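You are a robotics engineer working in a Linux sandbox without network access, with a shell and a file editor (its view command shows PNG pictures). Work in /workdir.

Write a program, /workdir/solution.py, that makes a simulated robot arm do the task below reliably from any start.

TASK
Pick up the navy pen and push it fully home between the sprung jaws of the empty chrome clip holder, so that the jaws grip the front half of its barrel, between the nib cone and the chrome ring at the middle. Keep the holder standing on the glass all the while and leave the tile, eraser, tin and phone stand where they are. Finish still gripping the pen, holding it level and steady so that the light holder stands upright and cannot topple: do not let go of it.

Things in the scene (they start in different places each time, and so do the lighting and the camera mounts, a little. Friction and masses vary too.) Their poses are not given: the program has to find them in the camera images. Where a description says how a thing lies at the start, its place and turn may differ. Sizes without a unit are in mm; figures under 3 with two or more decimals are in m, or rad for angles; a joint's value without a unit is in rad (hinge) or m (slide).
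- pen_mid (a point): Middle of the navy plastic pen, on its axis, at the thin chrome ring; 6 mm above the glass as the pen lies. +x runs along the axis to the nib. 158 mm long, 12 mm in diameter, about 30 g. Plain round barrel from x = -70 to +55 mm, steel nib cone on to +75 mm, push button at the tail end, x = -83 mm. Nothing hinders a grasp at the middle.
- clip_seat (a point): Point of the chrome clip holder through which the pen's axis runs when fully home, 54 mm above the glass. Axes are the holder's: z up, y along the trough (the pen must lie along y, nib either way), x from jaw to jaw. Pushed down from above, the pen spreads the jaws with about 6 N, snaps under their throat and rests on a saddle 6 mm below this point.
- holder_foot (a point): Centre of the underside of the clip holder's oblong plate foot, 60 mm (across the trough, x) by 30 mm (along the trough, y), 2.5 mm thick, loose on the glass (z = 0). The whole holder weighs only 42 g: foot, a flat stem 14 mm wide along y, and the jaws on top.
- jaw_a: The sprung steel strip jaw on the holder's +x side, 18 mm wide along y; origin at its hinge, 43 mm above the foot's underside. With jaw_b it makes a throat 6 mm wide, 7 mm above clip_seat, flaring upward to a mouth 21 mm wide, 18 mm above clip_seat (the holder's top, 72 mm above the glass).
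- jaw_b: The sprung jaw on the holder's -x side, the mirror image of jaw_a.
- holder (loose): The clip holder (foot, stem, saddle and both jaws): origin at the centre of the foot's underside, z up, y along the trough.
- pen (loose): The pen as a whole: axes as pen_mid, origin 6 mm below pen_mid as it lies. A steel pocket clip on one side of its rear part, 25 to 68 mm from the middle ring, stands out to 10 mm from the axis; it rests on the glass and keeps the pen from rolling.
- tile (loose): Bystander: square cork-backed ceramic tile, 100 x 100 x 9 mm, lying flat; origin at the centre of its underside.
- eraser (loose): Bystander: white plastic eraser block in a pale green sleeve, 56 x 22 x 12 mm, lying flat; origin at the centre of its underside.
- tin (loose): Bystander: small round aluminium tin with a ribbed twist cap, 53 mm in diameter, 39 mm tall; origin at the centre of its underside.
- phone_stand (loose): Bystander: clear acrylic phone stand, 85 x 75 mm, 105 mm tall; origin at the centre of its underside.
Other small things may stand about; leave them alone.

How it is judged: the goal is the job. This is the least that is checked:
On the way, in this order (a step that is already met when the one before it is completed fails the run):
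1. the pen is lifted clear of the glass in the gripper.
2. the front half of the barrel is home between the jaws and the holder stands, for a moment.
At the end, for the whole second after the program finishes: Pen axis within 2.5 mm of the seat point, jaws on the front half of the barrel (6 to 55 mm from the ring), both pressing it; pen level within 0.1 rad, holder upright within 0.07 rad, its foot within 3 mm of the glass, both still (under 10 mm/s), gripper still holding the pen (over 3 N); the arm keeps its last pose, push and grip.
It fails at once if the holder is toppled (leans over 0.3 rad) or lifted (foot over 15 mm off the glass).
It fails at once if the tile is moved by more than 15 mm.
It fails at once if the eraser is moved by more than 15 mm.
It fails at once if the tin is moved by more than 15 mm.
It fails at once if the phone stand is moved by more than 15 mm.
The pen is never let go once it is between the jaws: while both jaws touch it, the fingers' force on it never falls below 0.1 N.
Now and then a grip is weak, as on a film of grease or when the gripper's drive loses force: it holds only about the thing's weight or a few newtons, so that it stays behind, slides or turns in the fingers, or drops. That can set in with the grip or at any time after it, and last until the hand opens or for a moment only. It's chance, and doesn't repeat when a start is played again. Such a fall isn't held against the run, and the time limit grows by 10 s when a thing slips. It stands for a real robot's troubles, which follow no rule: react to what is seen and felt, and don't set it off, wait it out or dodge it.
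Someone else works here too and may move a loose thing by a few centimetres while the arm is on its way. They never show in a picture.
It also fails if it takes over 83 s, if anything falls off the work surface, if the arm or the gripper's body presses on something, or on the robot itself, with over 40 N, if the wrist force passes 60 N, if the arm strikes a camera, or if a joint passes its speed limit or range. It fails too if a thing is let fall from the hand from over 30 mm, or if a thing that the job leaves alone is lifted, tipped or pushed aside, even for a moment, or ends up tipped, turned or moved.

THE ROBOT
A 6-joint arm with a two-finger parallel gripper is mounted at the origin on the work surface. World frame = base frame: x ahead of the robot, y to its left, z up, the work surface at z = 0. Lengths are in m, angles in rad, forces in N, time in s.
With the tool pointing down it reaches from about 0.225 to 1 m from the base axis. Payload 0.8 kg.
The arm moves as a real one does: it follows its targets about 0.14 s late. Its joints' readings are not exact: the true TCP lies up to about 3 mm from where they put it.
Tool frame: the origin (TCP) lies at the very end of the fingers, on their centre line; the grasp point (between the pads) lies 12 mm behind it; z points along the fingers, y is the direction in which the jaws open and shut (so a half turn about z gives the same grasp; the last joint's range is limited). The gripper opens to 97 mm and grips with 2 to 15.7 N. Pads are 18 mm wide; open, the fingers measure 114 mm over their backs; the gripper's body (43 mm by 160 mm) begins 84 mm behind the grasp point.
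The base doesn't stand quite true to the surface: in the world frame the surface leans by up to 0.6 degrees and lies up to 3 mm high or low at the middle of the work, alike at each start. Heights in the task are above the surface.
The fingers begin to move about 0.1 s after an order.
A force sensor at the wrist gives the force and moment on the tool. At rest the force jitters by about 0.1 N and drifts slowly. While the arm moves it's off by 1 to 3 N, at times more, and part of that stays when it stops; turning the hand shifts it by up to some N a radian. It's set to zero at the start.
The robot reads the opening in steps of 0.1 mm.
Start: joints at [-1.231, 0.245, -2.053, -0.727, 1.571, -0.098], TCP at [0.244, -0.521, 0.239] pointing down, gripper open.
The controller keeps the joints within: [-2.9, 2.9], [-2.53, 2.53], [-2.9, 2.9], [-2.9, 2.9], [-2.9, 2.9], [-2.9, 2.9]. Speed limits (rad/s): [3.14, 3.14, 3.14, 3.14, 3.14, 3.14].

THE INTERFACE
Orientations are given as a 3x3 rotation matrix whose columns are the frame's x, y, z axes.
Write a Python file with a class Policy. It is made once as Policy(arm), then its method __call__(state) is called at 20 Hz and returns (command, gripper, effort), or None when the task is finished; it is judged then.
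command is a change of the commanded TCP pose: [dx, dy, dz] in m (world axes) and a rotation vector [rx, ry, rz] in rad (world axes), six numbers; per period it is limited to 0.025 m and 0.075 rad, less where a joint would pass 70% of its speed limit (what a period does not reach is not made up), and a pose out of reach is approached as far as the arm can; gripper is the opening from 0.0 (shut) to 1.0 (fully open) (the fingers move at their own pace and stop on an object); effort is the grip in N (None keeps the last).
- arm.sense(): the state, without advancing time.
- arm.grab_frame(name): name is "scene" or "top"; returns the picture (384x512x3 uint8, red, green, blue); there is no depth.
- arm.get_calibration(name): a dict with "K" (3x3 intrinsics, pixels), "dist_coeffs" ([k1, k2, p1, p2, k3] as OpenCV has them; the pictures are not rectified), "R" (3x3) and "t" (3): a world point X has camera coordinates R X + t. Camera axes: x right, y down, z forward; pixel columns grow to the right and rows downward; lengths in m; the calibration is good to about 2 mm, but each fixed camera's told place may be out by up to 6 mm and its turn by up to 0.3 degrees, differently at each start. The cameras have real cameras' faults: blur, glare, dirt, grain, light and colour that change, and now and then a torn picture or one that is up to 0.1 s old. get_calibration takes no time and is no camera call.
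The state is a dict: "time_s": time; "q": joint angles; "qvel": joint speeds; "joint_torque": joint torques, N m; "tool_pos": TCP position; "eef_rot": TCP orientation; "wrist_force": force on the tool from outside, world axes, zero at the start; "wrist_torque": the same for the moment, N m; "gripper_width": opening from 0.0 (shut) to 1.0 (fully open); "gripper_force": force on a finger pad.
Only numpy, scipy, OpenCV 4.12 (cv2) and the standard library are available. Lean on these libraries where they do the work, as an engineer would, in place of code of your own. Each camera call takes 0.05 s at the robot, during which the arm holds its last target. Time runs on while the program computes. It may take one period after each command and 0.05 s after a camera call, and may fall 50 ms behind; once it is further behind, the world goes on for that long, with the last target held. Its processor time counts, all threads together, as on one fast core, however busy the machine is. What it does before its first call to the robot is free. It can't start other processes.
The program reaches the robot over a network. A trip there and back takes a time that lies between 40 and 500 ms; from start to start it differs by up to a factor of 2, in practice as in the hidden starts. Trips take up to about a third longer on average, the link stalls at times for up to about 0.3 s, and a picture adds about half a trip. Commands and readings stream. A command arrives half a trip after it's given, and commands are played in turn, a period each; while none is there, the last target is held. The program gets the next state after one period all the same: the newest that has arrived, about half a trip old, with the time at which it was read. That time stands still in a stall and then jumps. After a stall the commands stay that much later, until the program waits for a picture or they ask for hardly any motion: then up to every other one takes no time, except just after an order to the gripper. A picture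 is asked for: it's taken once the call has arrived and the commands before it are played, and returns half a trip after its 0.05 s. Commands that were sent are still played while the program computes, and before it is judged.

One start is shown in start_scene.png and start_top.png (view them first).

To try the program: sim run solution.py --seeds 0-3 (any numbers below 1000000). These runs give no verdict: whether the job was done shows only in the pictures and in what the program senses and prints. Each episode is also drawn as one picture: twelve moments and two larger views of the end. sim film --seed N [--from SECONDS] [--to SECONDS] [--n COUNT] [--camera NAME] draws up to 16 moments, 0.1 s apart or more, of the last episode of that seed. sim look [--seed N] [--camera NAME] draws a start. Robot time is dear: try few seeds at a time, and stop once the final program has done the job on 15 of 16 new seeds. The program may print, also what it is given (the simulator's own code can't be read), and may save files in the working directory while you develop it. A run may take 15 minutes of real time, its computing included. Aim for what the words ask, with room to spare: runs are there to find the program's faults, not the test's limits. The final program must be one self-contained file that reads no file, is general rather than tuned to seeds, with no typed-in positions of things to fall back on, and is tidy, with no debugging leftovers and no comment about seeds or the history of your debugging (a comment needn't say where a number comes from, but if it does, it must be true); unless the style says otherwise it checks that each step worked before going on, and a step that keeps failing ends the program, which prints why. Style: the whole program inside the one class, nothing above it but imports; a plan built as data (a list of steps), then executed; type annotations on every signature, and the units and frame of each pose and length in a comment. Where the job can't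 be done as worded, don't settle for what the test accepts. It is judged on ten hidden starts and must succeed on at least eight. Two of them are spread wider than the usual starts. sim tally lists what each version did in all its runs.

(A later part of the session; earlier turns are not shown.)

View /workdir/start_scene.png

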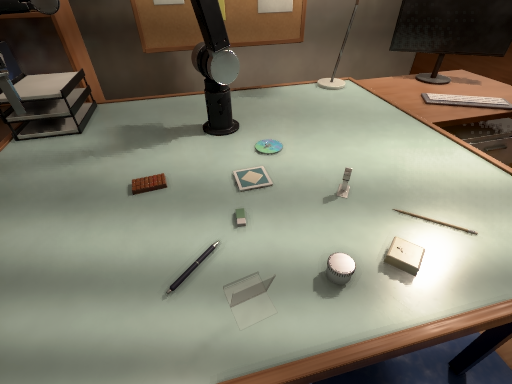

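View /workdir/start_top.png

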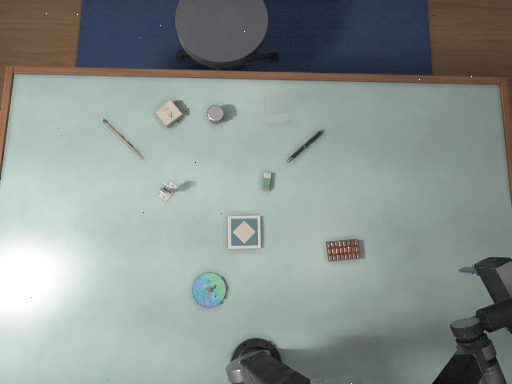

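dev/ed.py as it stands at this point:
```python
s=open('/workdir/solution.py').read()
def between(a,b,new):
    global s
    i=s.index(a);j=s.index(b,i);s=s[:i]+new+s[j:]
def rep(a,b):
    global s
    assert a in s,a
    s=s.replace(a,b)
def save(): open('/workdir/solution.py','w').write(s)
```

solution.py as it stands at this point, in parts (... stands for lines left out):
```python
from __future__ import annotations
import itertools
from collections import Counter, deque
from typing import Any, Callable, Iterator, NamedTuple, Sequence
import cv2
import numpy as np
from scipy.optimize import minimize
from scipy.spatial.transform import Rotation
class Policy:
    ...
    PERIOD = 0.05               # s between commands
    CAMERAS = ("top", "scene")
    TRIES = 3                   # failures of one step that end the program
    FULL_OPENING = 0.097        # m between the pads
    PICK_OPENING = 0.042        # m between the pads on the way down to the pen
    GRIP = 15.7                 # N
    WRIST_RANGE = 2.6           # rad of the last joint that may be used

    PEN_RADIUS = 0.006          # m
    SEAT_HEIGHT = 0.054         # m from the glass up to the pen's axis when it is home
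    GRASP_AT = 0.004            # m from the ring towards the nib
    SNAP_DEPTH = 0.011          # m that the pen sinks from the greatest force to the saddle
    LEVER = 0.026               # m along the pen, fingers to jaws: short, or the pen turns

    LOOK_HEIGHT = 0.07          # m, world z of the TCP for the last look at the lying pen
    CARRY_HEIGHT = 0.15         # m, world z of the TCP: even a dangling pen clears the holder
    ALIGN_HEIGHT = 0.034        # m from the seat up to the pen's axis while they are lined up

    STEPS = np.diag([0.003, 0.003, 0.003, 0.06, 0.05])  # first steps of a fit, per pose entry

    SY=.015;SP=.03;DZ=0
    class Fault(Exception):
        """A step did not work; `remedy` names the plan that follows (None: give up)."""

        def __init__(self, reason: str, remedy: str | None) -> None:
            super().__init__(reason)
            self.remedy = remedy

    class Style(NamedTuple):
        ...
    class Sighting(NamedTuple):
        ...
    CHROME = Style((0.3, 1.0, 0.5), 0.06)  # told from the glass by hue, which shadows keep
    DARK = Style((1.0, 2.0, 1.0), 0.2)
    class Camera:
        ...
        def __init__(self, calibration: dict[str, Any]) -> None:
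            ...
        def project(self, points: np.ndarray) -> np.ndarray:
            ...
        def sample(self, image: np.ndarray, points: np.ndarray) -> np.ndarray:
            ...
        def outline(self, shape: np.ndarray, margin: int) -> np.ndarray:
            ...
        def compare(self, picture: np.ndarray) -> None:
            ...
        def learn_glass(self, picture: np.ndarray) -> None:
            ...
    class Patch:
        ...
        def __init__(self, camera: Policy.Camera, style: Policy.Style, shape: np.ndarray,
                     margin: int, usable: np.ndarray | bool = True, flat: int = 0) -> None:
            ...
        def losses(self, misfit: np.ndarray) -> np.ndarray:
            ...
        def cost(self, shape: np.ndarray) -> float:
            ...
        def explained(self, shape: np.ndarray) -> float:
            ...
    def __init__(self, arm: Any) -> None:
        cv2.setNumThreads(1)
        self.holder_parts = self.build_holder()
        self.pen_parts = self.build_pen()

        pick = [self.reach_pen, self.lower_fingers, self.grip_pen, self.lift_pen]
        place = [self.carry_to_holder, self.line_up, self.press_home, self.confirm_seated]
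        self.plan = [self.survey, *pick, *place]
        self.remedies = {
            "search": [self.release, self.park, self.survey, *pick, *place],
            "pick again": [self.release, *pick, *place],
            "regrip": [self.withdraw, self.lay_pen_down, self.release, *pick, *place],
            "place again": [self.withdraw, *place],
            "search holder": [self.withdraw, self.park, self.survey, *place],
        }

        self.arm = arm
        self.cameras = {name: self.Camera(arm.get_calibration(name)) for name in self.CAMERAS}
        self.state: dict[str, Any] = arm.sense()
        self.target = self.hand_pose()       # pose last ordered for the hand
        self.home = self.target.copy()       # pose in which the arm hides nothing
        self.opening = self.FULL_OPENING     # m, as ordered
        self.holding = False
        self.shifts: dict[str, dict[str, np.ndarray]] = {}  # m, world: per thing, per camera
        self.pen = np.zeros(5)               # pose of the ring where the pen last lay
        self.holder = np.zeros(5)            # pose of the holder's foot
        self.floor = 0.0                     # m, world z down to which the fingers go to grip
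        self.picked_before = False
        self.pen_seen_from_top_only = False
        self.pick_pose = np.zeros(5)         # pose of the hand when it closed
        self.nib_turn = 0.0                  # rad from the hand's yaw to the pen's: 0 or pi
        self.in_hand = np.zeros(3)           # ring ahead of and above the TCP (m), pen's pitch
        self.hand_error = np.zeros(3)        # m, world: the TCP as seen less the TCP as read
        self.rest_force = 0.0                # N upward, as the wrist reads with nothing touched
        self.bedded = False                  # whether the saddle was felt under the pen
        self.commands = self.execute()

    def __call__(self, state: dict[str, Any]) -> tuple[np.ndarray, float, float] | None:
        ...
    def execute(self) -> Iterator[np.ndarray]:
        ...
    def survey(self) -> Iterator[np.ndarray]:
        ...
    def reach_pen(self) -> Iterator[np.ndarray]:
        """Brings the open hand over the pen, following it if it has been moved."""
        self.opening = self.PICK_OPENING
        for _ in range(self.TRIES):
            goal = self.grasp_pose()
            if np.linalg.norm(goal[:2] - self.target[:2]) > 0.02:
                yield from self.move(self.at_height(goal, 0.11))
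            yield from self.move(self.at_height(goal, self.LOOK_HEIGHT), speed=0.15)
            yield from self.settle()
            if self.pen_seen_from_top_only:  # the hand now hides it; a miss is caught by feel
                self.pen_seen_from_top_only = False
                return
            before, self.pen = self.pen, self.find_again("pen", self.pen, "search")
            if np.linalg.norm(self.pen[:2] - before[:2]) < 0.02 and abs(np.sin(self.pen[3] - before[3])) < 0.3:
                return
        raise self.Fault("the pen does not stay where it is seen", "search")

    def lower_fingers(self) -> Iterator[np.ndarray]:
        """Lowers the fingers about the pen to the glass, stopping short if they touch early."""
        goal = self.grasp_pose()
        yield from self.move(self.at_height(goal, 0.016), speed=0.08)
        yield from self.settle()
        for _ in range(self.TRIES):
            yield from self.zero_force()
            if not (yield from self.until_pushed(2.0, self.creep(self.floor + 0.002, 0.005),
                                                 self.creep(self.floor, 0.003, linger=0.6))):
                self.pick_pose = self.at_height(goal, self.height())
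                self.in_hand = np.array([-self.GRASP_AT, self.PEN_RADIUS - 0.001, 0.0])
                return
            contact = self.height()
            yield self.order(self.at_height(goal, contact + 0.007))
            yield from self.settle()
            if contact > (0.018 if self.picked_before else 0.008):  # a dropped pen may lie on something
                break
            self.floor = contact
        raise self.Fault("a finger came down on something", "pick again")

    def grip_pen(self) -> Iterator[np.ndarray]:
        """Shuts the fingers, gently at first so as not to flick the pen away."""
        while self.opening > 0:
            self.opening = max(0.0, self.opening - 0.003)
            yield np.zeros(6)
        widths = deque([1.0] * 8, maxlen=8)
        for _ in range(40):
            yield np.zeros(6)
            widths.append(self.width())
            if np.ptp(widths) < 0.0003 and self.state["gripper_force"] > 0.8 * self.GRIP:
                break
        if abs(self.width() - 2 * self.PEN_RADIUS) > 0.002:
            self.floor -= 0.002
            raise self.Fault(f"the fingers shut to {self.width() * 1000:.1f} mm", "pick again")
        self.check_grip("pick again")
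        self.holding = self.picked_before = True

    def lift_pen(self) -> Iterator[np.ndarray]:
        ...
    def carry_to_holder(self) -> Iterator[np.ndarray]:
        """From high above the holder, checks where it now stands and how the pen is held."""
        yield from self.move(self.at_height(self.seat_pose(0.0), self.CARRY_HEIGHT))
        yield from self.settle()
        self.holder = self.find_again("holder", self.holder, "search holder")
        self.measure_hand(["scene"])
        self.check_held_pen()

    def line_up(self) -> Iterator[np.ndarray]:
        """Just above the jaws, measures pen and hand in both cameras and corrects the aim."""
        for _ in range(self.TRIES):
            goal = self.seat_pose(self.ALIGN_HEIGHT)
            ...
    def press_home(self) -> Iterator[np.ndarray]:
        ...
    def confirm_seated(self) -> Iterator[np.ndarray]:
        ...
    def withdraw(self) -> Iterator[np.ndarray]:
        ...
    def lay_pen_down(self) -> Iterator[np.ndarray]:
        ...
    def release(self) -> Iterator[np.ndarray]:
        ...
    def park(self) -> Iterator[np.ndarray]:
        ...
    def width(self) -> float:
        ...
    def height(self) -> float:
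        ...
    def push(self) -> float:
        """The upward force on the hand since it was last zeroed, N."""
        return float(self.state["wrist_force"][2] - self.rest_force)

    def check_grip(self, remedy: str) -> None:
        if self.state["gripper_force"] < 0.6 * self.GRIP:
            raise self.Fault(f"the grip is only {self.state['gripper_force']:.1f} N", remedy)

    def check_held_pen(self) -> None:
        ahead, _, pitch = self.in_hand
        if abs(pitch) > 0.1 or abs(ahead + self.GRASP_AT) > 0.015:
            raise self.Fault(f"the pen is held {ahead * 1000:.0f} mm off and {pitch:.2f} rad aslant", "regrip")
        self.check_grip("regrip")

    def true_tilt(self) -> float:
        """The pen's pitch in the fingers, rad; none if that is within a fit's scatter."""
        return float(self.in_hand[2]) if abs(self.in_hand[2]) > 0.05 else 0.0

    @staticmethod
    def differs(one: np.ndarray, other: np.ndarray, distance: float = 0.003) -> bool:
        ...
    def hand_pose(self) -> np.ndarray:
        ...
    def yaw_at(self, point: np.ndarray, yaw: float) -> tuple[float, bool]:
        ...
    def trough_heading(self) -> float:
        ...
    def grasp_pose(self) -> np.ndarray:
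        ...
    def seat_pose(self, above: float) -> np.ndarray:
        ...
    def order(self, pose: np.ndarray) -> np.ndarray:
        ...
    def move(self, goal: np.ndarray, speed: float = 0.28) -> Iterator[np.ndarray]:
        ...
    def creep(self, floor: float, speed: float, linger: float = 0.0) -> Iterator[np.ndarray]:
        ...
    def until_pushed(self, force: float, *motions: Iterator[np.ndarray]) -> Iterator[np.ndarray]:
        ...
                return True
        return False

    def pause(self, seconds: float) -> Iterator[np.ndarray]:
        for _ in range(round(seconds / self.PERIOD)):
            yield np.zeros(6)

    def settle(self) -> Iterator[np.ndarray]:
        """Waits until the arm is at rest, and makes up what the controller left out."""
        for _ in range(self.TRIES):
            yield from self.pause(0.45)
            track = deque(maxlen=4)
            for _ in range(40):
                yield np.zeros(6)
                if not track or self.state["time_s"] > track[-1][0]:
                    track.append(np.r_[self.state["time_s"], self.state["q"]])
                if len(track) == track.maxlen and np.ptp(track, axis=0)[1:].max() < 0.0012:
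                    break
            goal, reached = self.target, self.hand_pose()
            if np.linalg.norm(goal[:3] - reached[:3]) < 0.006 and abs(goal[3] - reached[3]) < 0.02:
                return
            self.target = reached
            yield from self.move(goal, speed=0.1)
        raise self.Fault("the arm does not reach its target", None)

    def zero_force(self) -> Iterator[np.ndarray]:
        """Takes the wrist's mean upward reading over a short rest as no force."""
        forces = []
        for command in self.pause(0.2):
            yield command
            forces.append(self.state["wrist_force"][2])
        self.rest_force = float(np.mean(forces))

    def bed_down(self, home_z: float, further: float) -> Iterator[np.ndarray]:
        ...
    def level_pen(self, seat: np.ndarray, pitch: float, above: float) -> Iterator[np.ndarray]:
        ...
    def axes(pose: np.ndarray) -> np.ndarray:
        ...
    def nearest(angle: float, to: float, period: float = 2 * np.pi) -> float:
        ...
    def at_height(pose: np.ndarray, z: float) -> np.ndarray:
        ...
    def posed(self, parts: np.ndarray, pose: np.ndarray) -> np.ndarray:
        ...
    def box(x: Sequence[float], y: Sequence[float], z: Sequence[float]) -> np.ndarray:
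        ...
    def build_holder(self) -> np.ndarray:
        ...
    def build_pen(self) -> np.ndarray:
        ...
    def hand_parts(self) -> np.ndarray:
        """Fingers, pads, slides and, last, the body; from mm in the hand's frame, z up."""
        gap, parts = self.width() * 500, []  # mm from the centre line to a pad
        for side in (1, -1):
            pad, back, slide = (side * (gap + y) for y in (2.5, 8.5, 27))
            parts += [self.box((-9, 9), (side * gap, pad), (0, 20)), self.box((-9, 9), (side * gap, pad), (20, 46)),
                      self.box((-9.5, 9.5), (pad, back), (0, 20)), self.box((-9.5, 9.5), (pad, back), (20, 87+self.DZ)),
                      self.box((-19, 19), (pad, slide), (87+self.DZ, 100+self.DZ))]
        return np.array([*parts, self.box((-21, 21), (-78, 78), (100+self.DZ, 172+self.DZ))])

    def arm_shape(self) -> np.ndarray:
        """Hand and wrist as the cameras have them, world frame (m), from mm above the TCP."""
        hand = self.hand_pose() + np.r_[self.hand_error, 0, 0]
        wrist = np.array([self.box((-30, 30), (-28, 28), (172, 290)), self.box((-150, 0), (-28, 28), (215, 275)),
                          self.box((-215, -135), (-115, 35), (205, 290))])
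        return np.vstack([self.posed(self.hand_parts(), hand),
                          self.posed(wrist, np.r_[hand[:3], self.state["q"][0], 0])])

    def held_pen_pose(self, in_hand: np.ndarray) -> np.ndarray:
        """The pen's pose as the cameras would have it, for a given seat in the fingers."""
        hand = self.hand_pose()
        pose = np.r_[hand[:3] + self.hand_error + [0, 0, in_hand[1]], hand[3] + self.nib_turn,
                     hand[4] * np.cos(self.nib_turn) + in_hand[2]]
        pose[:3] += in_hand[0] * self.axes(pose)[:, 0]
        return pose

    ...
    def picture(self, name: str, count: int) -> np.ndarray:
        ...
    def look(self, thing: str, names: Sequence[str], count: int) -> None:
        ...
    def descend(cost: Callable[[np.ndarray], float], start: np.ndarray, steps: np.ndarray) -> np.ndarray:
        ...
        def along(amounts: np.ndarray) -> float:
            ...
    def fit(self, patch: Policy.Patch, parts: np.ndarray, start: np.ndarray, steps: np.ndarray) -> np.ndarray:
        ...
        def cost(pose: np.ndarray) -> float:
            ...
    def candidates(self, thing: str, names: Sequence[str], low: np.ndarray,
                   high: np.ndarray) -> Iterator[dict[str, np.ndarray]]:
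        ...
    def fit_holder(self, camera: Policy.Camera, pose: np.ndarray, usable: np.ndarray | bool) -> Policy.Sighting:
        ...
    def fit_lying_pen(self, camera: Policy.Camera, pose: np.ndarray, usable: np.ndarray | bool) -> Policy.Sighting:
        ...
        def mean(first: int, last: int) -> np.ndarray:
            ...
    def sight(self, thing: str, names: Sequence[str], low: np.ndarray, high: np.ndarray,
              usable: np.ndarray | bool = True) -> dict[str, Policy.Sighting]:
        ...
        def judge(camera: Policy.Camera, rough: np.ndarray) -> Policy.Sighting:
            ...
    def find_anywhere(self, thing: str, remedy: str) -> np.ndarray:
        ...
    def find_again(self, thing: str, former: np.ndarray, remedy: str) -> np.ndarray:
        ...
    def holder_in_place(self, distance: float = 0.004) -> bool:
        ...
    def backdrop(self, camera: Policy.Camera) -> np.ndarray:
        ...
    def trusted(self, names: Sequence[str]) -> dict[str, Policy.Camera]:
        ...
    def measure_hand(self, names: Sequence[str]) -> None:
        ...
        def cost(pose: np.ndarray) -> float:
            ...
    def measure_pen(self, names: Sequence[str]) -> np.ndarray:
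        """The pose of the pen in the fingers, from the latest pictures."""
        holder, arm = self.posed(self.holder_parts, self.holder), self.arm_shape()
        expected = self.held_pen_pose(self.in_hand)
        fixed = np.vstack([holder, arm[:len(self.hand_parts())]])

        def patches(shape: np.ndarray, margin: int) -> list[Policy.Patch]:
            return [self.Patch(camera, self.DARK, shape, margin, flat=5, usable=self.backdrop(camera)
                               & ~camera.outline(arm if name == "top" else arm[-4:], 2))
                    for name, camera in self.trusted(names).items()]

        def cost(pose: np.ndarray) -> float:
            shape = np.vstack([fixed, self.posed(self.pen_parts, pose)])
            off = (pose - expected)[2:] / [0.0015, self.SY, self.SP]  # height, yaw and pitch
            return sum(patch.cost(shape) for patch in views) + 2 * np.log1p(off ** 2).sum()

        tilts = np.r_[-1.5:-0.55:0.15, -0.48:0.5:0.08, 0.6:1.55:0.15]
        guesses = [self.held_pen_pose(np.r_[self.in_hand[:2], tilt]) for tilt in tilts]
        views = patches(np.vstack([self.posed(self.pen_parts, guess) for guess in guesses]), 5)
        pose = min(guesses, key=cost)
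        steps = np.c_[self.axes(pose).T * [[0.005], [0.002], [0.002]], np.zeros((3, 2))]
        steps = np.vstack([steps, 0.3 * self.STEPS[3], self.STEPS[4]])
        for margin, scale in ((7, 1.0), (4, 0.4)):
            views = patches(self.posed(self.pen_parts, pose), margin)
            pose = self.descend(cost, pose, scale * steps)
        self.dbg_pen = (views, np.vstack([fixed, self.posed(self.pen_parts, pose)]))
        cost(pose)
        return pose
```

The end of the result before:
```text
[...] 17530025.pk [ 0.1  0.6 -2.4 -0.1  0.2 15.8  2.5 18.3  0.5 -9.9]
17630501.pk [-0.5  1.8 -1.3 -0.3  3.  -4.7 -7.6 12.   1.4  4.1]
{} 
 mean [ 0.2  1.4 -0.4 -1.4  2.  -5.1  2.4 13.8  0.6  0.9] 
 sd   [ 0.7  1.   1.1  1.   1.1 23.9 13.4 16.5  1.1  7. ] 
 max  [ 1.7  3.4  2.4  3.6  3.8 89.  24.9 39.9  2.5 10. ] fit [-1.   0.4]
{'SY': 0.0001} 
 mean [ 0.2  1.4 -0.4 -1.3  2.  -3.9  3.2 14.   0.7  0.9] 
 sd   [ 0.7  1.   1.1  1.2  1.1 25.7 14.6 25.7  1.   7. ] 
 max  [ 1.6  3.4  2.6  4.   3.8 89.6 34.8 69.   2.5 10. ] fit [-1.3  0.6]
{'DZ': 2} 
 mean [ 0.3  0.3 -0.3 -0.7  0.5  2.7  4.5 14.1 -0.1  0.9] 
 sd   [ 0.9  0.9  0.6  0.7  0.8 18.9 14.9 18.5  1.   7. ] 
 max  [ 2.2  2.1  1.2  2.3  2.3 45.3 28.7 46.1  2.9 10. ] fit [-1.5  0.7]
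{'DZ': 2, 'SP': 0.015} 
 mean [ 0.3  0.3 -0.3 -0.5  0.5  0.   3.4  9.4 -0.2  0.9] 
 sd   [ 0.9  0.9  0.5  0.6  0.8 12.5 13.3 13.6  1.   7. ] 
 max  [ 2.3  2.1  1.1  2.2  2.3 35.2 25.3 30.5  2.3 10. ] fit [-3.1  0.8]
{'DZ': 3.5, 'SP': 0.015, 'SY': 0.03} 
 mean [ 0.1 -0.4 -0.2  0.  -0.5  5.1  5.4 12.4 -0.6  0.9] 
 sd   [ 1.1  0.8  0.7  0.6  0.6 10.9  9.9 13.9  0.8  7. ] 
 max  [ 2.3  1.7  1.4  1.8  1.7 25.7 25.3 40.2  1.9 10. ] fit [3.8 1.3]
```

```bash
cd /workdir/dev; python3 - <<'E'
import ed,re
from ed import *
rep("    SY=.015;SP=.03;DZ=0\n","")
rep("self.SY, self.SP]  # height, yaw and pitch","0.02, 0.02]  # by the usual height, yaw and pitch errors")
rep("87+self.DZ","89");rep("100+self.DZ","102");rep("172+self.DZ","174");rep("(172, 290)","(174, 290)")
ed.s=re.sub(r"\n *self\.dbg[^\n]*","",ed.s)
rep("        cost(pose)\n        return pose","        return pose")
between("        widths = deque([1.0] * 8","        if abs(self.width() - 2",'''        yield from self.pause(0.3)
        yield from self.until_still("gripper_width", 0.003)
''')
between("    def settle(","    def zero_force(",'''    def until_still(self, reading: str, spread: float) -> Iterator[np.ndarray]:
        """Waits, 2 s at most, until a reading stays within `spread` over four fresh states."""
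        track, latest = deque(maxlen=4), -1.0
        for command in self.pause(2.0):
            yield command
            if self.state["time_s"] > latest + 0.02:
                latest = self.state["time_s"]
                track.append(self.state[reading])
                if len(track) == track.maxlen and np.max(np.ptp(track, axis=0)) < spread:
                    return

    def settle(self) -> Iterator[np.ndarray]:
        """Waits until the arm is at rest, and makes up what the controller left out."""
        for _ in range(self.TRIES):
            yield from self.pause(0.45)
            yield from self.until_still("q", 0.0012)
            goal, reached = self.target, self.hand_pose()
            if np.linalg.norm(goal[:3] - reached[:3]) < 0.006 and abs(goal[3] - reached[3]) < 0.02:
                return
            self.target = reached
            yield from self.move(goal, speed=0.1)
        raise self.Fault("the arm does not reach its target", None)

''')
rep('''        self.measure_hand(["scene"])
        self.check_held_pen()
''','''        self.measure_hand(["scene"])
        if not self.pen_sits_well():  # a single frame may be torn
            self.in_hand = self.IN_HAND.copy()
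            self.look("holder", ["scene"], 3)
            self.measure_hand(["scene"])
        self.check_held_pen()
''')
rep("self.in_hand = np.array([-self.GRASP_AT, self.PEN_RADIUS - 0.001, 0.0])","self.in_hand = self.IN_HAND.copy()")
rep('''    LEVER = 0.026 ''','''    IN_HAND = np.array([-GRASP_AT, 0.005, 0.0])  # as gripped: ring ahead of, above the TCP (m); pitch
    LEVER = 0.026 ''')
rep("self.in_hand = np.zeros(3)           # ring ahead of and above the TCP (m), pen's pitch","self.in_hand = self.IN_HAND.copy()   # the same three, as last seen")
between("    def check_held_pen(","    def true_tilt(",'''    def pen_sits_well(self) -> bool:
        slide, _, pitch = self.in_hand - self.IN_HAND
        return abs(slide) < 0.018 and abs(pitch) < 0.1

    def check_held_pen(self) -> None:
        if not self.pen_sits_well():
            slide, _, pitch = self.in_hand - self.IN_HAND
            raise self.Fault(f"the pen is held {slide * 1000:.0f} mm off and {pitch:.2f} rad aslant", "regrip")
        self.check_grip("regrip")

''')
rep('''        goal = self.grasp_pose()
        yield from self.move(self.at_height(goal, 0.016), speed=0.08)
''','''        goal = self.grasp_pose()
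        along, across, _ = np.abs((self.holder[:3] - goal[:3]) @ self.axes(goal))
        if along < 0.022 and across < 0.042:
            raise self.Fault("the pen lies too close to the holder to be gripped", None)
        yield from self.move(self.at_height(goal, 0.016), speed=0.08)
''')
rep('''            if np.linalg.norm(goal[:2] - self.target[:2]) > 0.02:
                yield from self.move(self.at_height(goal, 0.11))
''','''            if np.linalg.norm(goal[:2] - self.target[:2]) > 0.02:
                yield from self.move(self.at_height(goal, self.TRAVEL_HEIGHT))
''')
rep("    LOOK_HEIGHT = 0.07 ","    TRAVEL_HEIGHT = 0.12        # m, world z of the TCP on the way to the pen: above every thing\n    LOOK_HEIGHT = 0.08 ")
save()
E
cat -n ../solution.py; awk 'length>110{print FNR": "length}' ../solution.py
```

```text
     1	from __future__ import annotations
     2	
     3	import itertools
     4	from collections import Counter, deque
     5	from typing import Any, Callable, Iterator, NamedTuple, Sequence
     6	
     7	import cv2
     8	import numpy as np
     9	from scipy.optimize import minimize
    10	from scipy.spatial.transform import Rotation
    11	
    12	
    13	class Policy:
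    14	    """Picks up the navy pen and presses it home into the sprung clip holder.
    15	
    16	    Lengths are in m, angles in rad, forces in N and times in s, unless marked otherwise.
    17	    A pose is [x, y, z, yaw, pitch] in the world frame: the thing's x axis heads along yaw
    18	    and rises by pitch. The hand's pose is that of the TCP, fingers down at pitch 0.
    19	    A shape is an array (part, corner, xyz) of convex parts.
    20	
    21	    Things are found by drawing their shapes and comparing the drawing with the pictures.
    22	    Pen and hand are measured against the holder in the same pictures, so that the errors of
    23	    the cameras and of the arm cancel. The height of the glass and the snap are felt.
    24	    """
    25	
    26	    PERIOD = 0.05               # s between commands
    27	    CAMERAS = ("top", "scene")
    28	    TRIES = 3                   # failures of one step that end the program
    29	
    30	    FULL_OPENING = 0.097        # m between the pads
    31	    PICK_OPENING = 0.042        # m between the pads on the way down to the pen
    32	    GRIP = 15.7                 # N
    33	    WRIST_RANGE = 2.6           # rad of the last joint that may be used
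    34	
    35	    PEN_RADIUS = 0.006          # m
    36	    SEAT_HEIGHT = 0.054         # m from the glass up to the pen's axis when it is home
    37	    GRASP_AT = 0.004            # m from the ring towards the nib
    38	    SNAP_DEPTH = 0.011          # m that the pen sinks from the greatest force to the saddle
    39	    IN_HAND = np.array([-GRASP_AT, 0.005, 0.0])  # as gripped: ring ahead of, above the TCP (m); pitch
    40	    LEVER = 0.026               # m along the pen, fingers to jaws: short, or the pen turns
    41	
    42	    TRAVEL_HEIGHT = 0.12        # m, world z of the TCP on the way to the pen: above every thing
    43	    LOOK_HEIGHT = 0.08          # m, world z of the TCP for the last look at the lying pen
    44	    CARRY_HEIGHT = 0.15         # m, world z of the TCP: even a dangling pen clears the holder
    45	    ALIGN_HEIGHT = 0.034        # m from the seat up to the pen's axis while they are lined up
    46	
    47	    STEPS = np.diag([0.003, 0.003, 0.003, 0.06, 0.05])  # first steps of a fit, per pose entry
    48	
    49	    class Fault(Exception):
    50	        """A step did not work; `remedy` names the plan that follows (None: give up)."""
    51	
    52	        def __init__(self, reason: str, remedy: str | None) -> None:
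    53	            super().__init__(reason)
    54	            self.remedy = remedy
    55	
    56	    class Style(NamedTuple):
    57	        """How a drawing is compared with a picture."""
    58	        weights: tuple[float, float, float]  # of brightness, redness and blueness
    59	        outlier: float                       # misfit beyond which a pixel counts for less
    60	
    61	    class Sighting(NamedTuple):
    62	        """A thing as one camera has it."""
    63	        pose: np.ndarray  # world frame, by that camera's calibration
    64	        score: float      # 0 to about 1: how like the thing it is
    65	        weight: float     # 0 to 1: how clearly the picture shows it
    66	
    67	    CHROME = Style((0.3, 1.0, 0.5), 0.06)  # told from the glass by hue, which shadows keep
    68	    DARK = Style((1.0, 2.0, 1.0), 0.2)
    69	
    70	    class Camera:
    71	        """A fixed camera, and what the bare glass looks like in it."""
    72	
    73	        def __init__(self, calibration: dict[str, Any]) -> None:
    74	            self.matrix = np.asarray(calibration["K"])
    75	            self.radial = np.asarray(calibration["dist_coeffs"])[[4, 1, 0]]
    76	            self.rotation = np.asarray(calibration["R"])
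    77	            self.told_eye = -self.rotation.T @ np.asarray(calibration["t"])  # m, world
    78	            self.eye = self.told_eye       # m, world; shifted so that the cameras agree
    79	            self.glass = np.empty(0)       # picture of the bare glass
    80	            self.bare = np.empty(0)        # pixels that showed only glass in the survey
    81	            self.contrast = np.empty(0)    # brightness, redness, blueness against the glass
    82	            self.grain = np.zeros(3)       # their scatter from pixel to pixel
    83	
    84	        def project(self, points: np.ndarray) -> np.ndarray:
    85	            """Pixels (column, row) of points given in m, world frame."""
    86	            local = (points - self.eye) @ self.rotation.T
    87	            flat = local[..., :2] / local[..., 2:]
    88	            square = (flat * flat).sum(-1, keepdims=True)
    89	            flat = flat * (1 + square * np.polyval(self.radial, square))
    90	            return flat * np.diag(self.matrix)[:2] + self.matrix[:2, 2]
    91	
    92	        def sample(self, image: np.ndarray, points: np.ndarray) -> np.ndarray:
    93	            """The image's values at a grid of points (m, world frame)."""
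    94	            return cv2.remap(image, self.project(points).astype(np.float32), None, cv2.INTER_LINEAR)
    95	
    96	        def outline(self, shape: np.ndarray, margin: int) -> np.ndarray:
    97	            """Mask of the pixels within `margin` pixels of a shape (m, world frame)."""
    98	            mask = np.zeros(self.bare.shape, np.uint8)
    99	            for part in self.project(shape).round().astype(np.int32):
   100	                cv2.fillConvexPoly(mask, cv2.convexHull(part), 1)
   101	            disc = cv2.getStructuringElement(cv2.MORPH_ELLIPSE, (2 * margin + 1,) * 2)
   102	            return cv2.dilate(mask, disc) > 0
   103	
   104	        def compare(self, picture: np.ndarray) -> None:
   105	            """Sets `contrast`, row by row so as to take out exposure and flicker."""
   106	            ratio = (picture + 4) / (self.glass + 4)
   107	            ratio /= np.median(ratio[:, ::3], axis=1, keepdims=True)
   108	            red, green, blue = cv2.split(ratio)
   109	            self.contrast = np.dstack([(red + green + blue) / 3 - 1, red - green, blue - green])
   110	            sparse = cv2.GaussianBlur(self.contrast, (3, 3), 0.5)[::6, ::3]
   111	            self.grain = np.median(np.abs(np.diff(sparse, axis=1)), axis=(0, 1))
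   112	
   113	        def learn_glass(self, picture: np.ndarray) -> None:
   114	            """Learns the bare glass from a picture with the arm out of the way."""
   115	            median = cv2.medianBlur(picture.astype(np.uint8), 41).astype(np.float32)
   116	            self.glass = cv2.GaussianBlur(median, (0, 0), 3)
   117	            self.compare(picture)
   118	            smooth = np.abs(cv2.GaussianBlur(self.contrast, (0, 0), 1))
   119	            plain = (smooth[..., 0] < 0.15) & (smooth[..., 1] < 0.07)
   120	            weight = cv2.erode(plain.astype(np.float32), np.ones((5, 5)))[..., None] + 0.01
   121	            known = np.where(weight > 0.5, picture, self.glass) * weight
   122	            self.glass = (cv2.GaussianBlur(known, (0, 0), 9)
   123	                          / cv2.GaussianBlur(weight, (0, 0), 9)[..., None])
   124	            self.compare(picture)
   125	            green = self.glass[..., 1]
   126	            self.bare = plain & (green > 0.55 * np.median(green)) & (self.glass[..., 0] < 1.2 * green)
   127	
   128	    class Patch:
   129	        """The pixels about a shape, explained by drawing it with one free colour per part."""
   130	
   131	        FINE = 4  # drawn pixels per picture pixel, each way
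   132	
   133	        def __init__(self, camera: Policy.Camera, style: Policy.Style, shape: np.ndarray,
   134	                     margin: int, usable: np.ndarray | bool = True, flat: int = 0) -> None:
   135	            """`margin` is in pixels; a drawing's first `flat` parts lie under all the others."""
   136	            self.camera, self.style, self.flat = camera, style, flat
   137	            mask = camera.outline(shape, margin) & usable
   138	            left, top, width, height = cv2.boundingRect(mask.astype(np.uint8))
   139	            self.corner, self.size = np.array([left, top]), (max(height, 1), max(width, 1))
   140	            window = np.s_[top:top + self.size[0], left:left + self.size[1]]
   141	            self.used = np.flatnonzero(mask[window])
   142	            seen = cv2.GaussianBlur(camera.contrast[window], (3, 3), 0.5) * np.float32(style.weights)
   143	            self.seen = seen.reshape(-1, 3)[self.used]
   144	            rows, columns = (np.arange(n * self.FINE) // self.FINE for n in self.size)
   145	            self.pixel = rows[:, None] * self.size[1] + columns
   146	            self.colours = np.empty(0)  # per part, against the background, of the last drawing
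   147	
   148	        def losses(self, misfit: np.ndarray) -> np.ndarray:
   149	            return np.log1p((misfit * misfit).sum(1) / self.style.outlier ** 2)
   150	
   151	        def cost(self, shape: np.ndarray) -> float:
   152	            """Misfit between the picture and the drawing of a shape (m, world frame)."""
   153	            count = len(shape) + 1
   154	            corners = (self.camera.project(shape) - self.corner + 0.5) * self.FINE - 0.5
   155	            corners = (corners * 16).round().astype(np.int32)
   156	            depth = np.linalg.norm(shape.mean(1) - self.camera.eye, axis=1)
   157	            depth[:self.flat] = 100 - np.arange(self.flat)
   158	            labels = np.zeros(self.pixel.shape, np.uint8)
   159	            for part in np.argsort(-depth):
   160	                cv2.fillConvexPoly(labels, cv2.convexHull(corners[part]), int(part) + 1, shift=4)
   161	            cover = np.bincount((self.pixel * count + labels).ravel(), minlength=np.prod(self.size) * count)
   162	            cover = cover.astype(np.float32).reshape(*self.size, count) / self.FINE ** 2
   163	            cover = cv2.GaussianBlur(cover, (5, 5), 0.7).reshape(-1, count)[self.used]
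   164	            cover[:, 0] = 1
   165	            colours = np.linalg.solve(cover.T @ cover + 0.05 * np.eye(count), cover.T @ self.seen)
   166	            self.colours = colours[1:] / self.style.weights
   167	            return float(self.losses(self.seen - cover @ colours).sum())
   168	
   169	        def explained(self, shape: np.ndarray) -> float:
   170	            """The share of the patch's contrast, grain aside, that the shape accounts for."""
   171	            if len(self.seen) < 50:
   172	                return 0.0
   173	            blank = self.losses(self.seen - np.median(self.seen, 0))
   174	            grain = len(blank) * self.losses(self.camera.grain[None] * self.style.weights)[0]
   175	            return float((blank.sum() - self.cost(shape)) / (max(blank.sum() - 0.7 * grain, 0.4 * blank.sum()) + 5))
   176	
   177	    # ---------------------------------------------------------------- plan and execution
   178	
   179	    def __init__(self, arm: Any) -> None:
   180	        cv2.setNumThreads(1)
   181	        self.holder_parts = self.build_holder()
   182	        self.pen_parts = self.build_pen()
   183	
   184	        pick = [self.reach_pen, self.lower_fingers, self.grip_pen, self.lift_pen]
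   185	        place = [self.carry_to_holder, self.line_up, self.press_home, self.confirm_seated]
   186	        self.plan = [self.survey, *pick, *place]
   187	        self.remedies = {
   188	            "search": [self.release, self.park, self.survey, *pick, *place],
   189	            "pick again": [self.release, *pick, *place],
   190	            "regrip": [self.withdraw, self.lay_pen_down, self.release, *pick, *place],
   191	            "place again": [self.withdraw, *place],
   192	            "search holder": [self.withdraw, self.park, self.survey, *place],
   193	        }
   194	
   195	        self.arm = arm
   196	        self.cameras = {name: self.Camera(arm.get_calibration(name)) for name in self.CAMERAS}
   197	        self.state: dict[str, Any] = arm.sense()
   198	        self.target = self.hand_pose()       # pose last ordered for the hand
   199	        self.home = self.target.copy()       # pose in which the arm hides nothing
   200	        self.opening = self.FULL_OPENING     # m, as ordered
   201	        self.holding = False
   202	        self.shifts: dict[str, dict[str, np.ndarray]] = {}  # m, world: per thing, per camera
   203	        self.pen = np.zeros(5)               # pose of the ring where the pen last lay
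   204	        self.holder = np.zeros(5)            # pose of the holder's foot
   205	        self.floor = 0.0                     # m, world z down to which the fingers go to grip
   206	        self.picked_before = False
   207	        self.pen_seen_from_top_only = False
   208	        self.pick_pose = np.zeros(5)         # pose of the hand when it closed
   209	        self.nib_turn = 0.0                  # rad from the hand's yaw to the pen's: 0 or pi
   210	        self.in_hand = self.IN_HAND.copy()   # the same three, as last seen
   211	        self.hand_error = np.zeros(3)        # m, world: the TCP as seen less the TCP as read
   212	        self.rest_force = 0.0                # N upward, as the wrist reads with nothing touched
   213	        self.bedded = False                  # whether the saddle was felt under the pen
   214	        self.commands = self.execute()
   215	
   216	    def __call__(self, state: dict[str, Any]) -> tuple[np.ndarray, float, float] | None:
   217	        self.state = state
   218	        command = next(self.commands, None)
   219	        return None if command is None else (command, self.opening / self.FULL_OPENING, self.GRIP)
   220	
   221	    def execute(self) -> Iterator[np.ndarray]:
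   222	        """Runs the plan; a step that fails swaps what is left of it for a remedy."""
   223	        steps, failures = deque(self.plan), Counter()
   224	        while steps:
   225	            step = steps.popleft()
   226	            try:
   227	                for command in step():
   228	                    yield command
   229	                    if self.holding and self.width() < self.PEN_RADIUS:
   230	                        self.holding = False
   231	                        remedy = "pick again" if step == self.lift_pen else "search"
   232	                        raise self.Fault("the pen is gone from the fingers", remedy)
   233	            except self.Fault as fault:
   234	                failures[step] += 1
   235	                if fault.remedy is None or failures[step] >= self.TRIES:
   236	                    print(f"giving up at {step.__name__}: {fault}")
   237	                    return
< truncated lines 238-687 >
... amounts @ steps)
   688	
   689	        count = len(steps)
   690	        simplex = np.vstack([np.zeros(count), np.eye(count)]) - 1 / (count + 1)
   691	        result = minimize(along, np.zeros(count), method="Nelder-Mead",
   692	                          options={"initial_simplex": simplex, "xatol": 0.05, "fatol": np.inf, "maxfev": 45 * count})
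   693	        return start + result.x @ steps
   694	
   695	    def fit(self, patch: Policy.Patch, parts: np.ndarray, start: np.ndarray, steps: np.ndarray) -> np.ndarray:
   696	        """The pose near `start` in which the parts best explain a patch."""
   697	        def cost(pose: np.ndarray) -> float:
   698	            stray = np.linalg.norm(pose[:3] - start[:3]) / 0.005
   699	            return patch.cost(self.posed(parts, pose)) + stray ** 4
   700	
   701	        return self.descend(cost, start, steps)
   702	
   703	    def candidates(self, thing: str, names: Sequence[str], low: np.ndarray,
   704	                   high: np.ndarray) -> Iterator[dict[str, np.ndarray]]:
   705	        """Rough poses per camera, best first, of likely oblongs between two corners (m, world)."""
   706	        cell, border = 0.004, 0.014  # m
   707	        length, width, z, turns, full = {"holder": (0.06, 0.03, 0.0, 12, 0.3),
   708	                                         "pen": (0.14, 0.013, self.PEN_RADIUS, 30, 1.0)}[thing]
   709	        x, y = np.meshgrid(np.arange(low[0], high[0], cell), np.arange(low[1], high[1], cell))
   710	        reach = int((length / 2 + border) / cell) + 2
   711	        u, v = np.meshgrid(*[np.arange(-reach, reach + 1, dtype=np.float32) * cell] * 2)
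   712	        yaws = np.arange(turns) * np.pi / turns
   713	        scores = {}
   714	        for name in names:
   715	            camera = self.cameras[name]
   716	            light, red, blue = cv2.split(camera.sample(camera.contrast, np.dstack([x, y, np.full_like(x, z)])))
   717	            signal = np.clip(red if thing == "holder" else -light - np.maximum(red - blue, 0), -0.02, full)
   718	            layers = []
   719	            for yaw in yaws:
   720	                outside = np.maximum(abs(u * np.cos(yaw) + v * np.sin(yaw)) - length / 2,
   721	                                     abs(v * np.cos(yaw) - u * np.sin(yaw)) - width / 2)
   722	                window, oblong = np.float32(outside < border), np.float32(np.clip(0.5 - outside / cell, 0, 1))
   723	                area = window.sum()
   724	                template = (oblong - oblong.sum() / area) * window
   725	                spread = cv2.filter2D(signal ** 2, -1, window) - cv2.filter2D(signal, -1, window) ** 2 / area
   726	                layers.append(cv2.filter2D(signal, -1, template / np.linalg.norm(template))
   727	                              / np.sqrt(np.maximum(spread, 0) + area * (0.05 * full) ** 2))
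   728	            scores[name] = np.array(layers)
   729	        slack = np.ones((5, 5))  # cells by which the cameras may disagree
   730	        total = sum(np.array([cv2.dilate(layer, slack) for layer in score]) for score in scores.values())
   731	        for _ in range(4 ** len(names)):
   732	            turn, row, column = np.unravel_index(total.argmax(), total.shape)
   733	            distance = np.hypot(x - x[row, column], y - y[row, column])
   734	            best = {name: np.where(distance < 3 * cell, score[turn], -1).argmax() for name, score in scores.items()}
   735	            yield {name: np.array([x.flat[at], y.flat[at], z, yaws[turn], 0]) for name, at in best.items()}
   736	            total[:, distance < length / 2] = -1
   737	
   738	    def fit_holder(self, camera: Policy.Camera, pose: np.ndarray, usable: np.ndarray | bool) -> Policy.Sighting:
   739	        """Refines a rough pose of the standing holder."""
   740	        for margin, scale in ((6, 1.0), (4, 0.4)):
   741	            patch = self.Patch(camera, self.CHROME, self.posed(self.holder_parts, pose), margin, usable, flat=5)
   742	            pose = self.fit(patch, self.holder_parts, pose, scale * self.STEPS[[0, 1, 3]])
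   743	        score = patch.explained(self.posed(self.holder_parts, pose))
   744	        redness = patch.colours[1, 1]  # of the foot's top
   745	        return self.Sighting(pose, score if redness > 0.01 else 0.0, min(redness / 0.1, 1.0) ** 2)
   746	
   747	    def fit_lying_pen(self, camera: Policy.Camera, pose: np.ndarray, usable: np.ndarray | bool) -> Policy.Sighting:
   748	        """Refines a rough pose of the lying pen; the off-centre ring tells nib from tail."""
   749	        shadows = [self.box((-76, 66), (0, y), (-6, -6)) for y in (17, -17, 11, -11)]
   750	        parts = np.vstack([shadows, self.pen_parts])
   751	        patch = self.Patch(camera, self.DARK, self.posed(parts, pose), 4, usable, flat=len(shadows))
   752	        pose = self.fit(patch, parts, pose, self.STEPS[[0, 1, 3]] * [1, 1, 1, 0.5, 1])
   753	
   754	        axis = self.axes(pose)[:, 0]
   755	        side = np.cross(axis, camera.eye - pose[:3])
   756	        side /= np.linalg.norm(side)
   757	        turns = np.linspace(-0.7, 0.7, 7)[:, None, None]
   758	        skin = self.PEN_RADIUS * (np.cos(turns) * np.cross(side, axis) + np.sin(turns) * side)
   759	        points = pose[:3] + skin + np.arange(-120, 121)[:, None] / 1000 * axis
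   760	        light, red, blue = camera.sample(camera.contrast, points).mean(0).T  # one per mm along the pen
   761	        darkness = -np.median(light[70:170])
   762	        profile = light / max(darkness, 0.1)
   763	        slides = np.arange(-25, 26)  # mm, places of the ring that are tried
   764	
   765	        def mean(first: int, last: int) -> np.ndarray:
   766	            """Mean brightness between two distances (mm) from the ring, per way and place."""
   767	            reach = np.array([1, -1])[:, None, None] * np.arange(first, last + 1)
   768	            return profile[120 + slides[:, None] + reach].mean(2)
   769	
   770	        ring = mean(-1, 1) - np.maximum(mean(-9, -5), mean(5, 9))
   771	        cone = np.minimum(mean(57, 64), -0.7) - mean(45, 52)
   772	        button = np.minimum(mean(-82, -75), -0.7) - mean(-70, -63)
   773	        match = 2 * np.clip(ring, -0.05, 0.15) + 0.2 * ring + np.clip(cone, 0, 0.35) + np.clip(button, 0, 0.35)
   774	        way, slide = np.unravel_index(match.argmax(), match.shape)
   775	        pose = pose + np.r_[slides[slide] / 1000 * axis, way * np.pi, 0]
   776	        navy = darkness - max(np.median((red - blue)[70:170]), 0)
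   777	        return self.Sighting(pose, float(np.clip(navy / 0.5, 0, 1) * np.clip(match.max(), 0, 1)), 1.0)
   778	
   779	    def sight(self, thing: str, names: Sequence[str], low: np.ndarray, high: np.ndarray,
   780	              usable: np.ndarray | bool = True) -> dict[str, Policy.Sighting]:
   781	        """The best of the candidates for a thing between two corners (m, world frame)."""
   782	        fit, parts = {"holder": (self.fit_holder, self.holder_parts), "pen": (self.fit_lying_pen, self.pen_parts)}[thing]
   783	
   784	        def judge(camera: Policy.Camera, rough: np.ndarray) -> Policy.Sighting:
   785	            pose, score, weight = fit(camera, rough, usable)
   786	            covered = camera.outline(self.posed(parts, pose), 0)
   787	            in_view = np.count_nonzero(covered & usable) / max(np.count_nonzero(covered), 1)
   788	            return self.Sighting(pose, score * min(in_view / 0.75, 1.0) ** 2, weight)
   789	
   790	        fitted = []
   791	        for rough in self.candidates(thing, names, low, high):
   792	            fitted.append({name: judge(self.cameras[name], pose) for name, pose in rough.items()})
   793	            if min(seen.score for seen in fitted[-1].values()) > 0.65:
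   794	                break
   795	        return fitted[int(np.argmax([sum(seen.score for seen in views.values()) for views in fitted]))]
   796	
   797	    def find_anywhere(self, thing: str, remedy: str) -> np.ndarray:
   798	        """A thing's pose as the mean of the cameras' views; notes how each camera differs."""
   799	        views = self.sight(thing, self.CAMERAS, np.array([0.15, -0.6]), np.array([0.95, 0.6]))
   800	        best = views[max((seen.score, name) for name, seen in views.items())[1]]
   801	        if best.score < 0.55:
   802	            raise self.Fault(f"the {thing} is not to be seen", remedy)
   803	        period, least = (np.pi, 0.15) if thing == "holder" else (2 * np.pi, 0.5)
   804	        yaws = {name: self.nearest(seen.pose[3], best.pose[3], period) for name, seen in views.items()}
   805	        good = [name for name in views if views[name].score > least and abs(yaws[name] - best.pose[3]) < 0.2]
   806	        place = np.mean([views[name].pose[:3] for name in good], axis=0)
   807	        self.shifts[thing] = {name: place - views[name].pose[:3] for name in good}
   808	        yaw = np.average([yaws[name] for name in good], weights=[views[name].weight for name in good])
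   809	        return np.r_[place, yaw, 0.0]
   810	
   811	    def find_again(self, thing: str, former: np.ndarray, remedy: str) -> np.ndarray:
   812	        """A thing's pose from the scene camera; one frame will do if it has not moved."""
   813	        camera = self.cameras["scene"]
   814	        reach = 0.09 if thing == "holder" else 0.14  # m searched about the former place
   815	        for count in (1, 3):
   816	            self.look(thing, ["scene"], count)
   817	            usable = ~camera.outline(self.arm_shape(), 5)
   818	            if thing == "holder":
   819	                usable &= self.backdrop(camera)
   820	            seen = self.sight(thing, ["scene"], former[:2] - reach, former[:2] + reach, usable)["scene"]
   821	            if seen.score > 0.4 and not self.differs(seen.pose, former):
   822	                return former
   823	        if seen.score < 0.4:
   824	            raise self.Fault(f"the {thing} is no longer to be seen", remedy)
   825	        return seen.pose
   826	
   827	    def holder_in_place(self, distance: float = 0.004) -> bool:
   828	        """Whether the scene camera sees the holder, past pen and hand, within `distance` m
   829	        of where it is thought to be."""
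   830	        camera = self.cameras["scene"]
   831	        front = np.vstack([self.arm_shape(), self.posed(self.pen_parts, self.held_pen_pose(self.in_hand))])
   832	        seen = self.fit_holder(camera, self.holder, self.backdrop(camera) & ~camera.outline(front, 3))
   833	        return seen.score > 0.3 and np.linalg.norm(seen.pose[:2] - self.holder[:2]) < distance
   834	
   835	    def backdrop(self, camera: Policy.Camera) -> np.ndarray:
   836	        """Mask of the pixels in which only glass or the holder lies behind the hand."""
   837	        return camera.bare | camera.outline(self.posed(self.holder_parts, self.holder), 2)
   838	
   839	    def trusted(self, names: Sequence[str]) -> dict[str, Policy.Camera]:
   840	        """Those of the named cameras that can measure against the holder."""
   841	        return {name: self.cameras[name] for name in names if name == "scene" or name in self.shifts["holder"]}
   842	
   843	    def measure_hand(self, names: Sequence[str]) -> None:
   844	        """Updates `hand_error` and `in_hand` from the latest pictures."""
   845	        hand, parts = self.hand_pose(), self.hand_parts()
   846	        holder = self.posed(self.holder_parts, self.holder)
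   847	        low_parts = np.minimum(parts, [1, 1, 0.11])  # m: seen aslant, the body's top misleads
   848	        z_error = self.PEN_RADIUS - self.in_hand[1] - self.pick_pose[2]  # m, were the glass level
   849	        self.hand_error[2] = z_error
   850	
   851	        def cost(pose: np.ndarray) -> float:
   852	            doubt = ((pose[2] - hand[2] - z_error) / 0.001) ** 2
   853	            return sum(patch.cost(self.posed(parts, pose)) for patch in patches) + 2 * doubt
   854	
   855	        for margin, steps in ((9, 2 * self.STEPS[:2]), (4, 0.5 * self.STEPS[:3])):
   856	            pose = hand + np.r_[self.hand_error, 0, 0]
   857	            others = np.vstack([holder, self.posed(self.pen_parts, self.held_pen_pose(self.in_hand)),
   858	                                self.arm_shape()[len(parts):]])
   859	            patches = [self.Patch(camera, self.DARK, self.posed(parts if name == "top" else low_parts, pose),
   860	                                  margin, camera.bare & ~camera.outline(others, 2))
   861	                       for name, camera in self.trusted(names).items()]
   862	            self.hand_error = (self.descend(cost, pose, steps) - hand)[:3]
   863	        pen = self.measure_pen(names)
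   864	        ahead, across, above = (pen[:3] - hand[:3] - self.hand_error - [0, 0, self.in_hand[1]]) @ self.axes(pen)
   865	        self.hand_error += 0.5 * self.axes(pen) @ [0.0, across, above]
   866	        self.in_hand = np.array([ahead, self.in_hand[1], pen[4] - hand[4] * np.cos(self.nib_turn)])
   867	
   868	    def measure_pen(self, names: Sequence[str]) -> np.ndarray:
   869	        """The pose of the pen in the fingers, from the latest pictures."""
   870	        holder, arm = self.posed(self.holder_parts, self.holder), self.arm_shape()
   871	        expected = self.held_pen_pose(self.in_hand)
   872	        fixed = np.vstack([holder, arm[:len(self.hand_parts())]])
   873	
   874	        def patches(shape: np.ndarray, margin: int) -> list[Policy.Patch]:
   875	            return [self.Patch(camera, self.DARK, shape, margin, flat=5, usable=self.backdrop(camera)
   876	                               & ~camera.outline(arm if name == "top" else arm[-4:], 2))
   877	                    for name, camera in self.trusted(names).items()]
   878	
   879	        def cost(pose: np.ndarray) -> float:
   880	            shape = np.vstack([fixed, self.posed(self.pen_parts, pose)])
   881	            off = (pose - expected)[2:] / [0.0015, 0.02, 0.02]  # by the usual height, yaw and pitch errors
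   882	            return sum(patch.cost(shape) for patch in views) + 2 * np.log1p(off ** 2).sum()
   883	
   884	        tilts = np.r_[-1.5:-0.55:0.15, -0.48:0.5:0.08, 0.6:1.55:0.15]
   885	        guesses = [self.held_pen_pose(np.r_[self.in_hand[:2], tilt]) for tilt in tilts]
   886	        views = patches(np.vstack([self.posed(self.pen_parts, guess) for guess in guesses]), 5)
   887	        pose = min(guesses, key=cost)
   888	        steps = np.c_[self.axes(pose).T * [[0.005], [0.002], [0.002]], np.zeros((3, 2))]
   889	        steps = np.vstack([steps, 0.3 * self.STEPS[3], self.STEPS[4]])
   890	        for margin, scale in ((7, 1.0), (4, 0.4)):
   891	            views = patches(self.posed(self.pen_parts, pose), margin)
   892	            pose = self.descend(cost, pose, scale * steps)
   893	        return pose
175: 116
269: 111
446: 111
483: 114
647: 116
648: 112
655: 113
692: 117
716: 111
734: 116
738: 112
741: 112
747: 115
773: 111
782: 121
841: 111
864: 112
```

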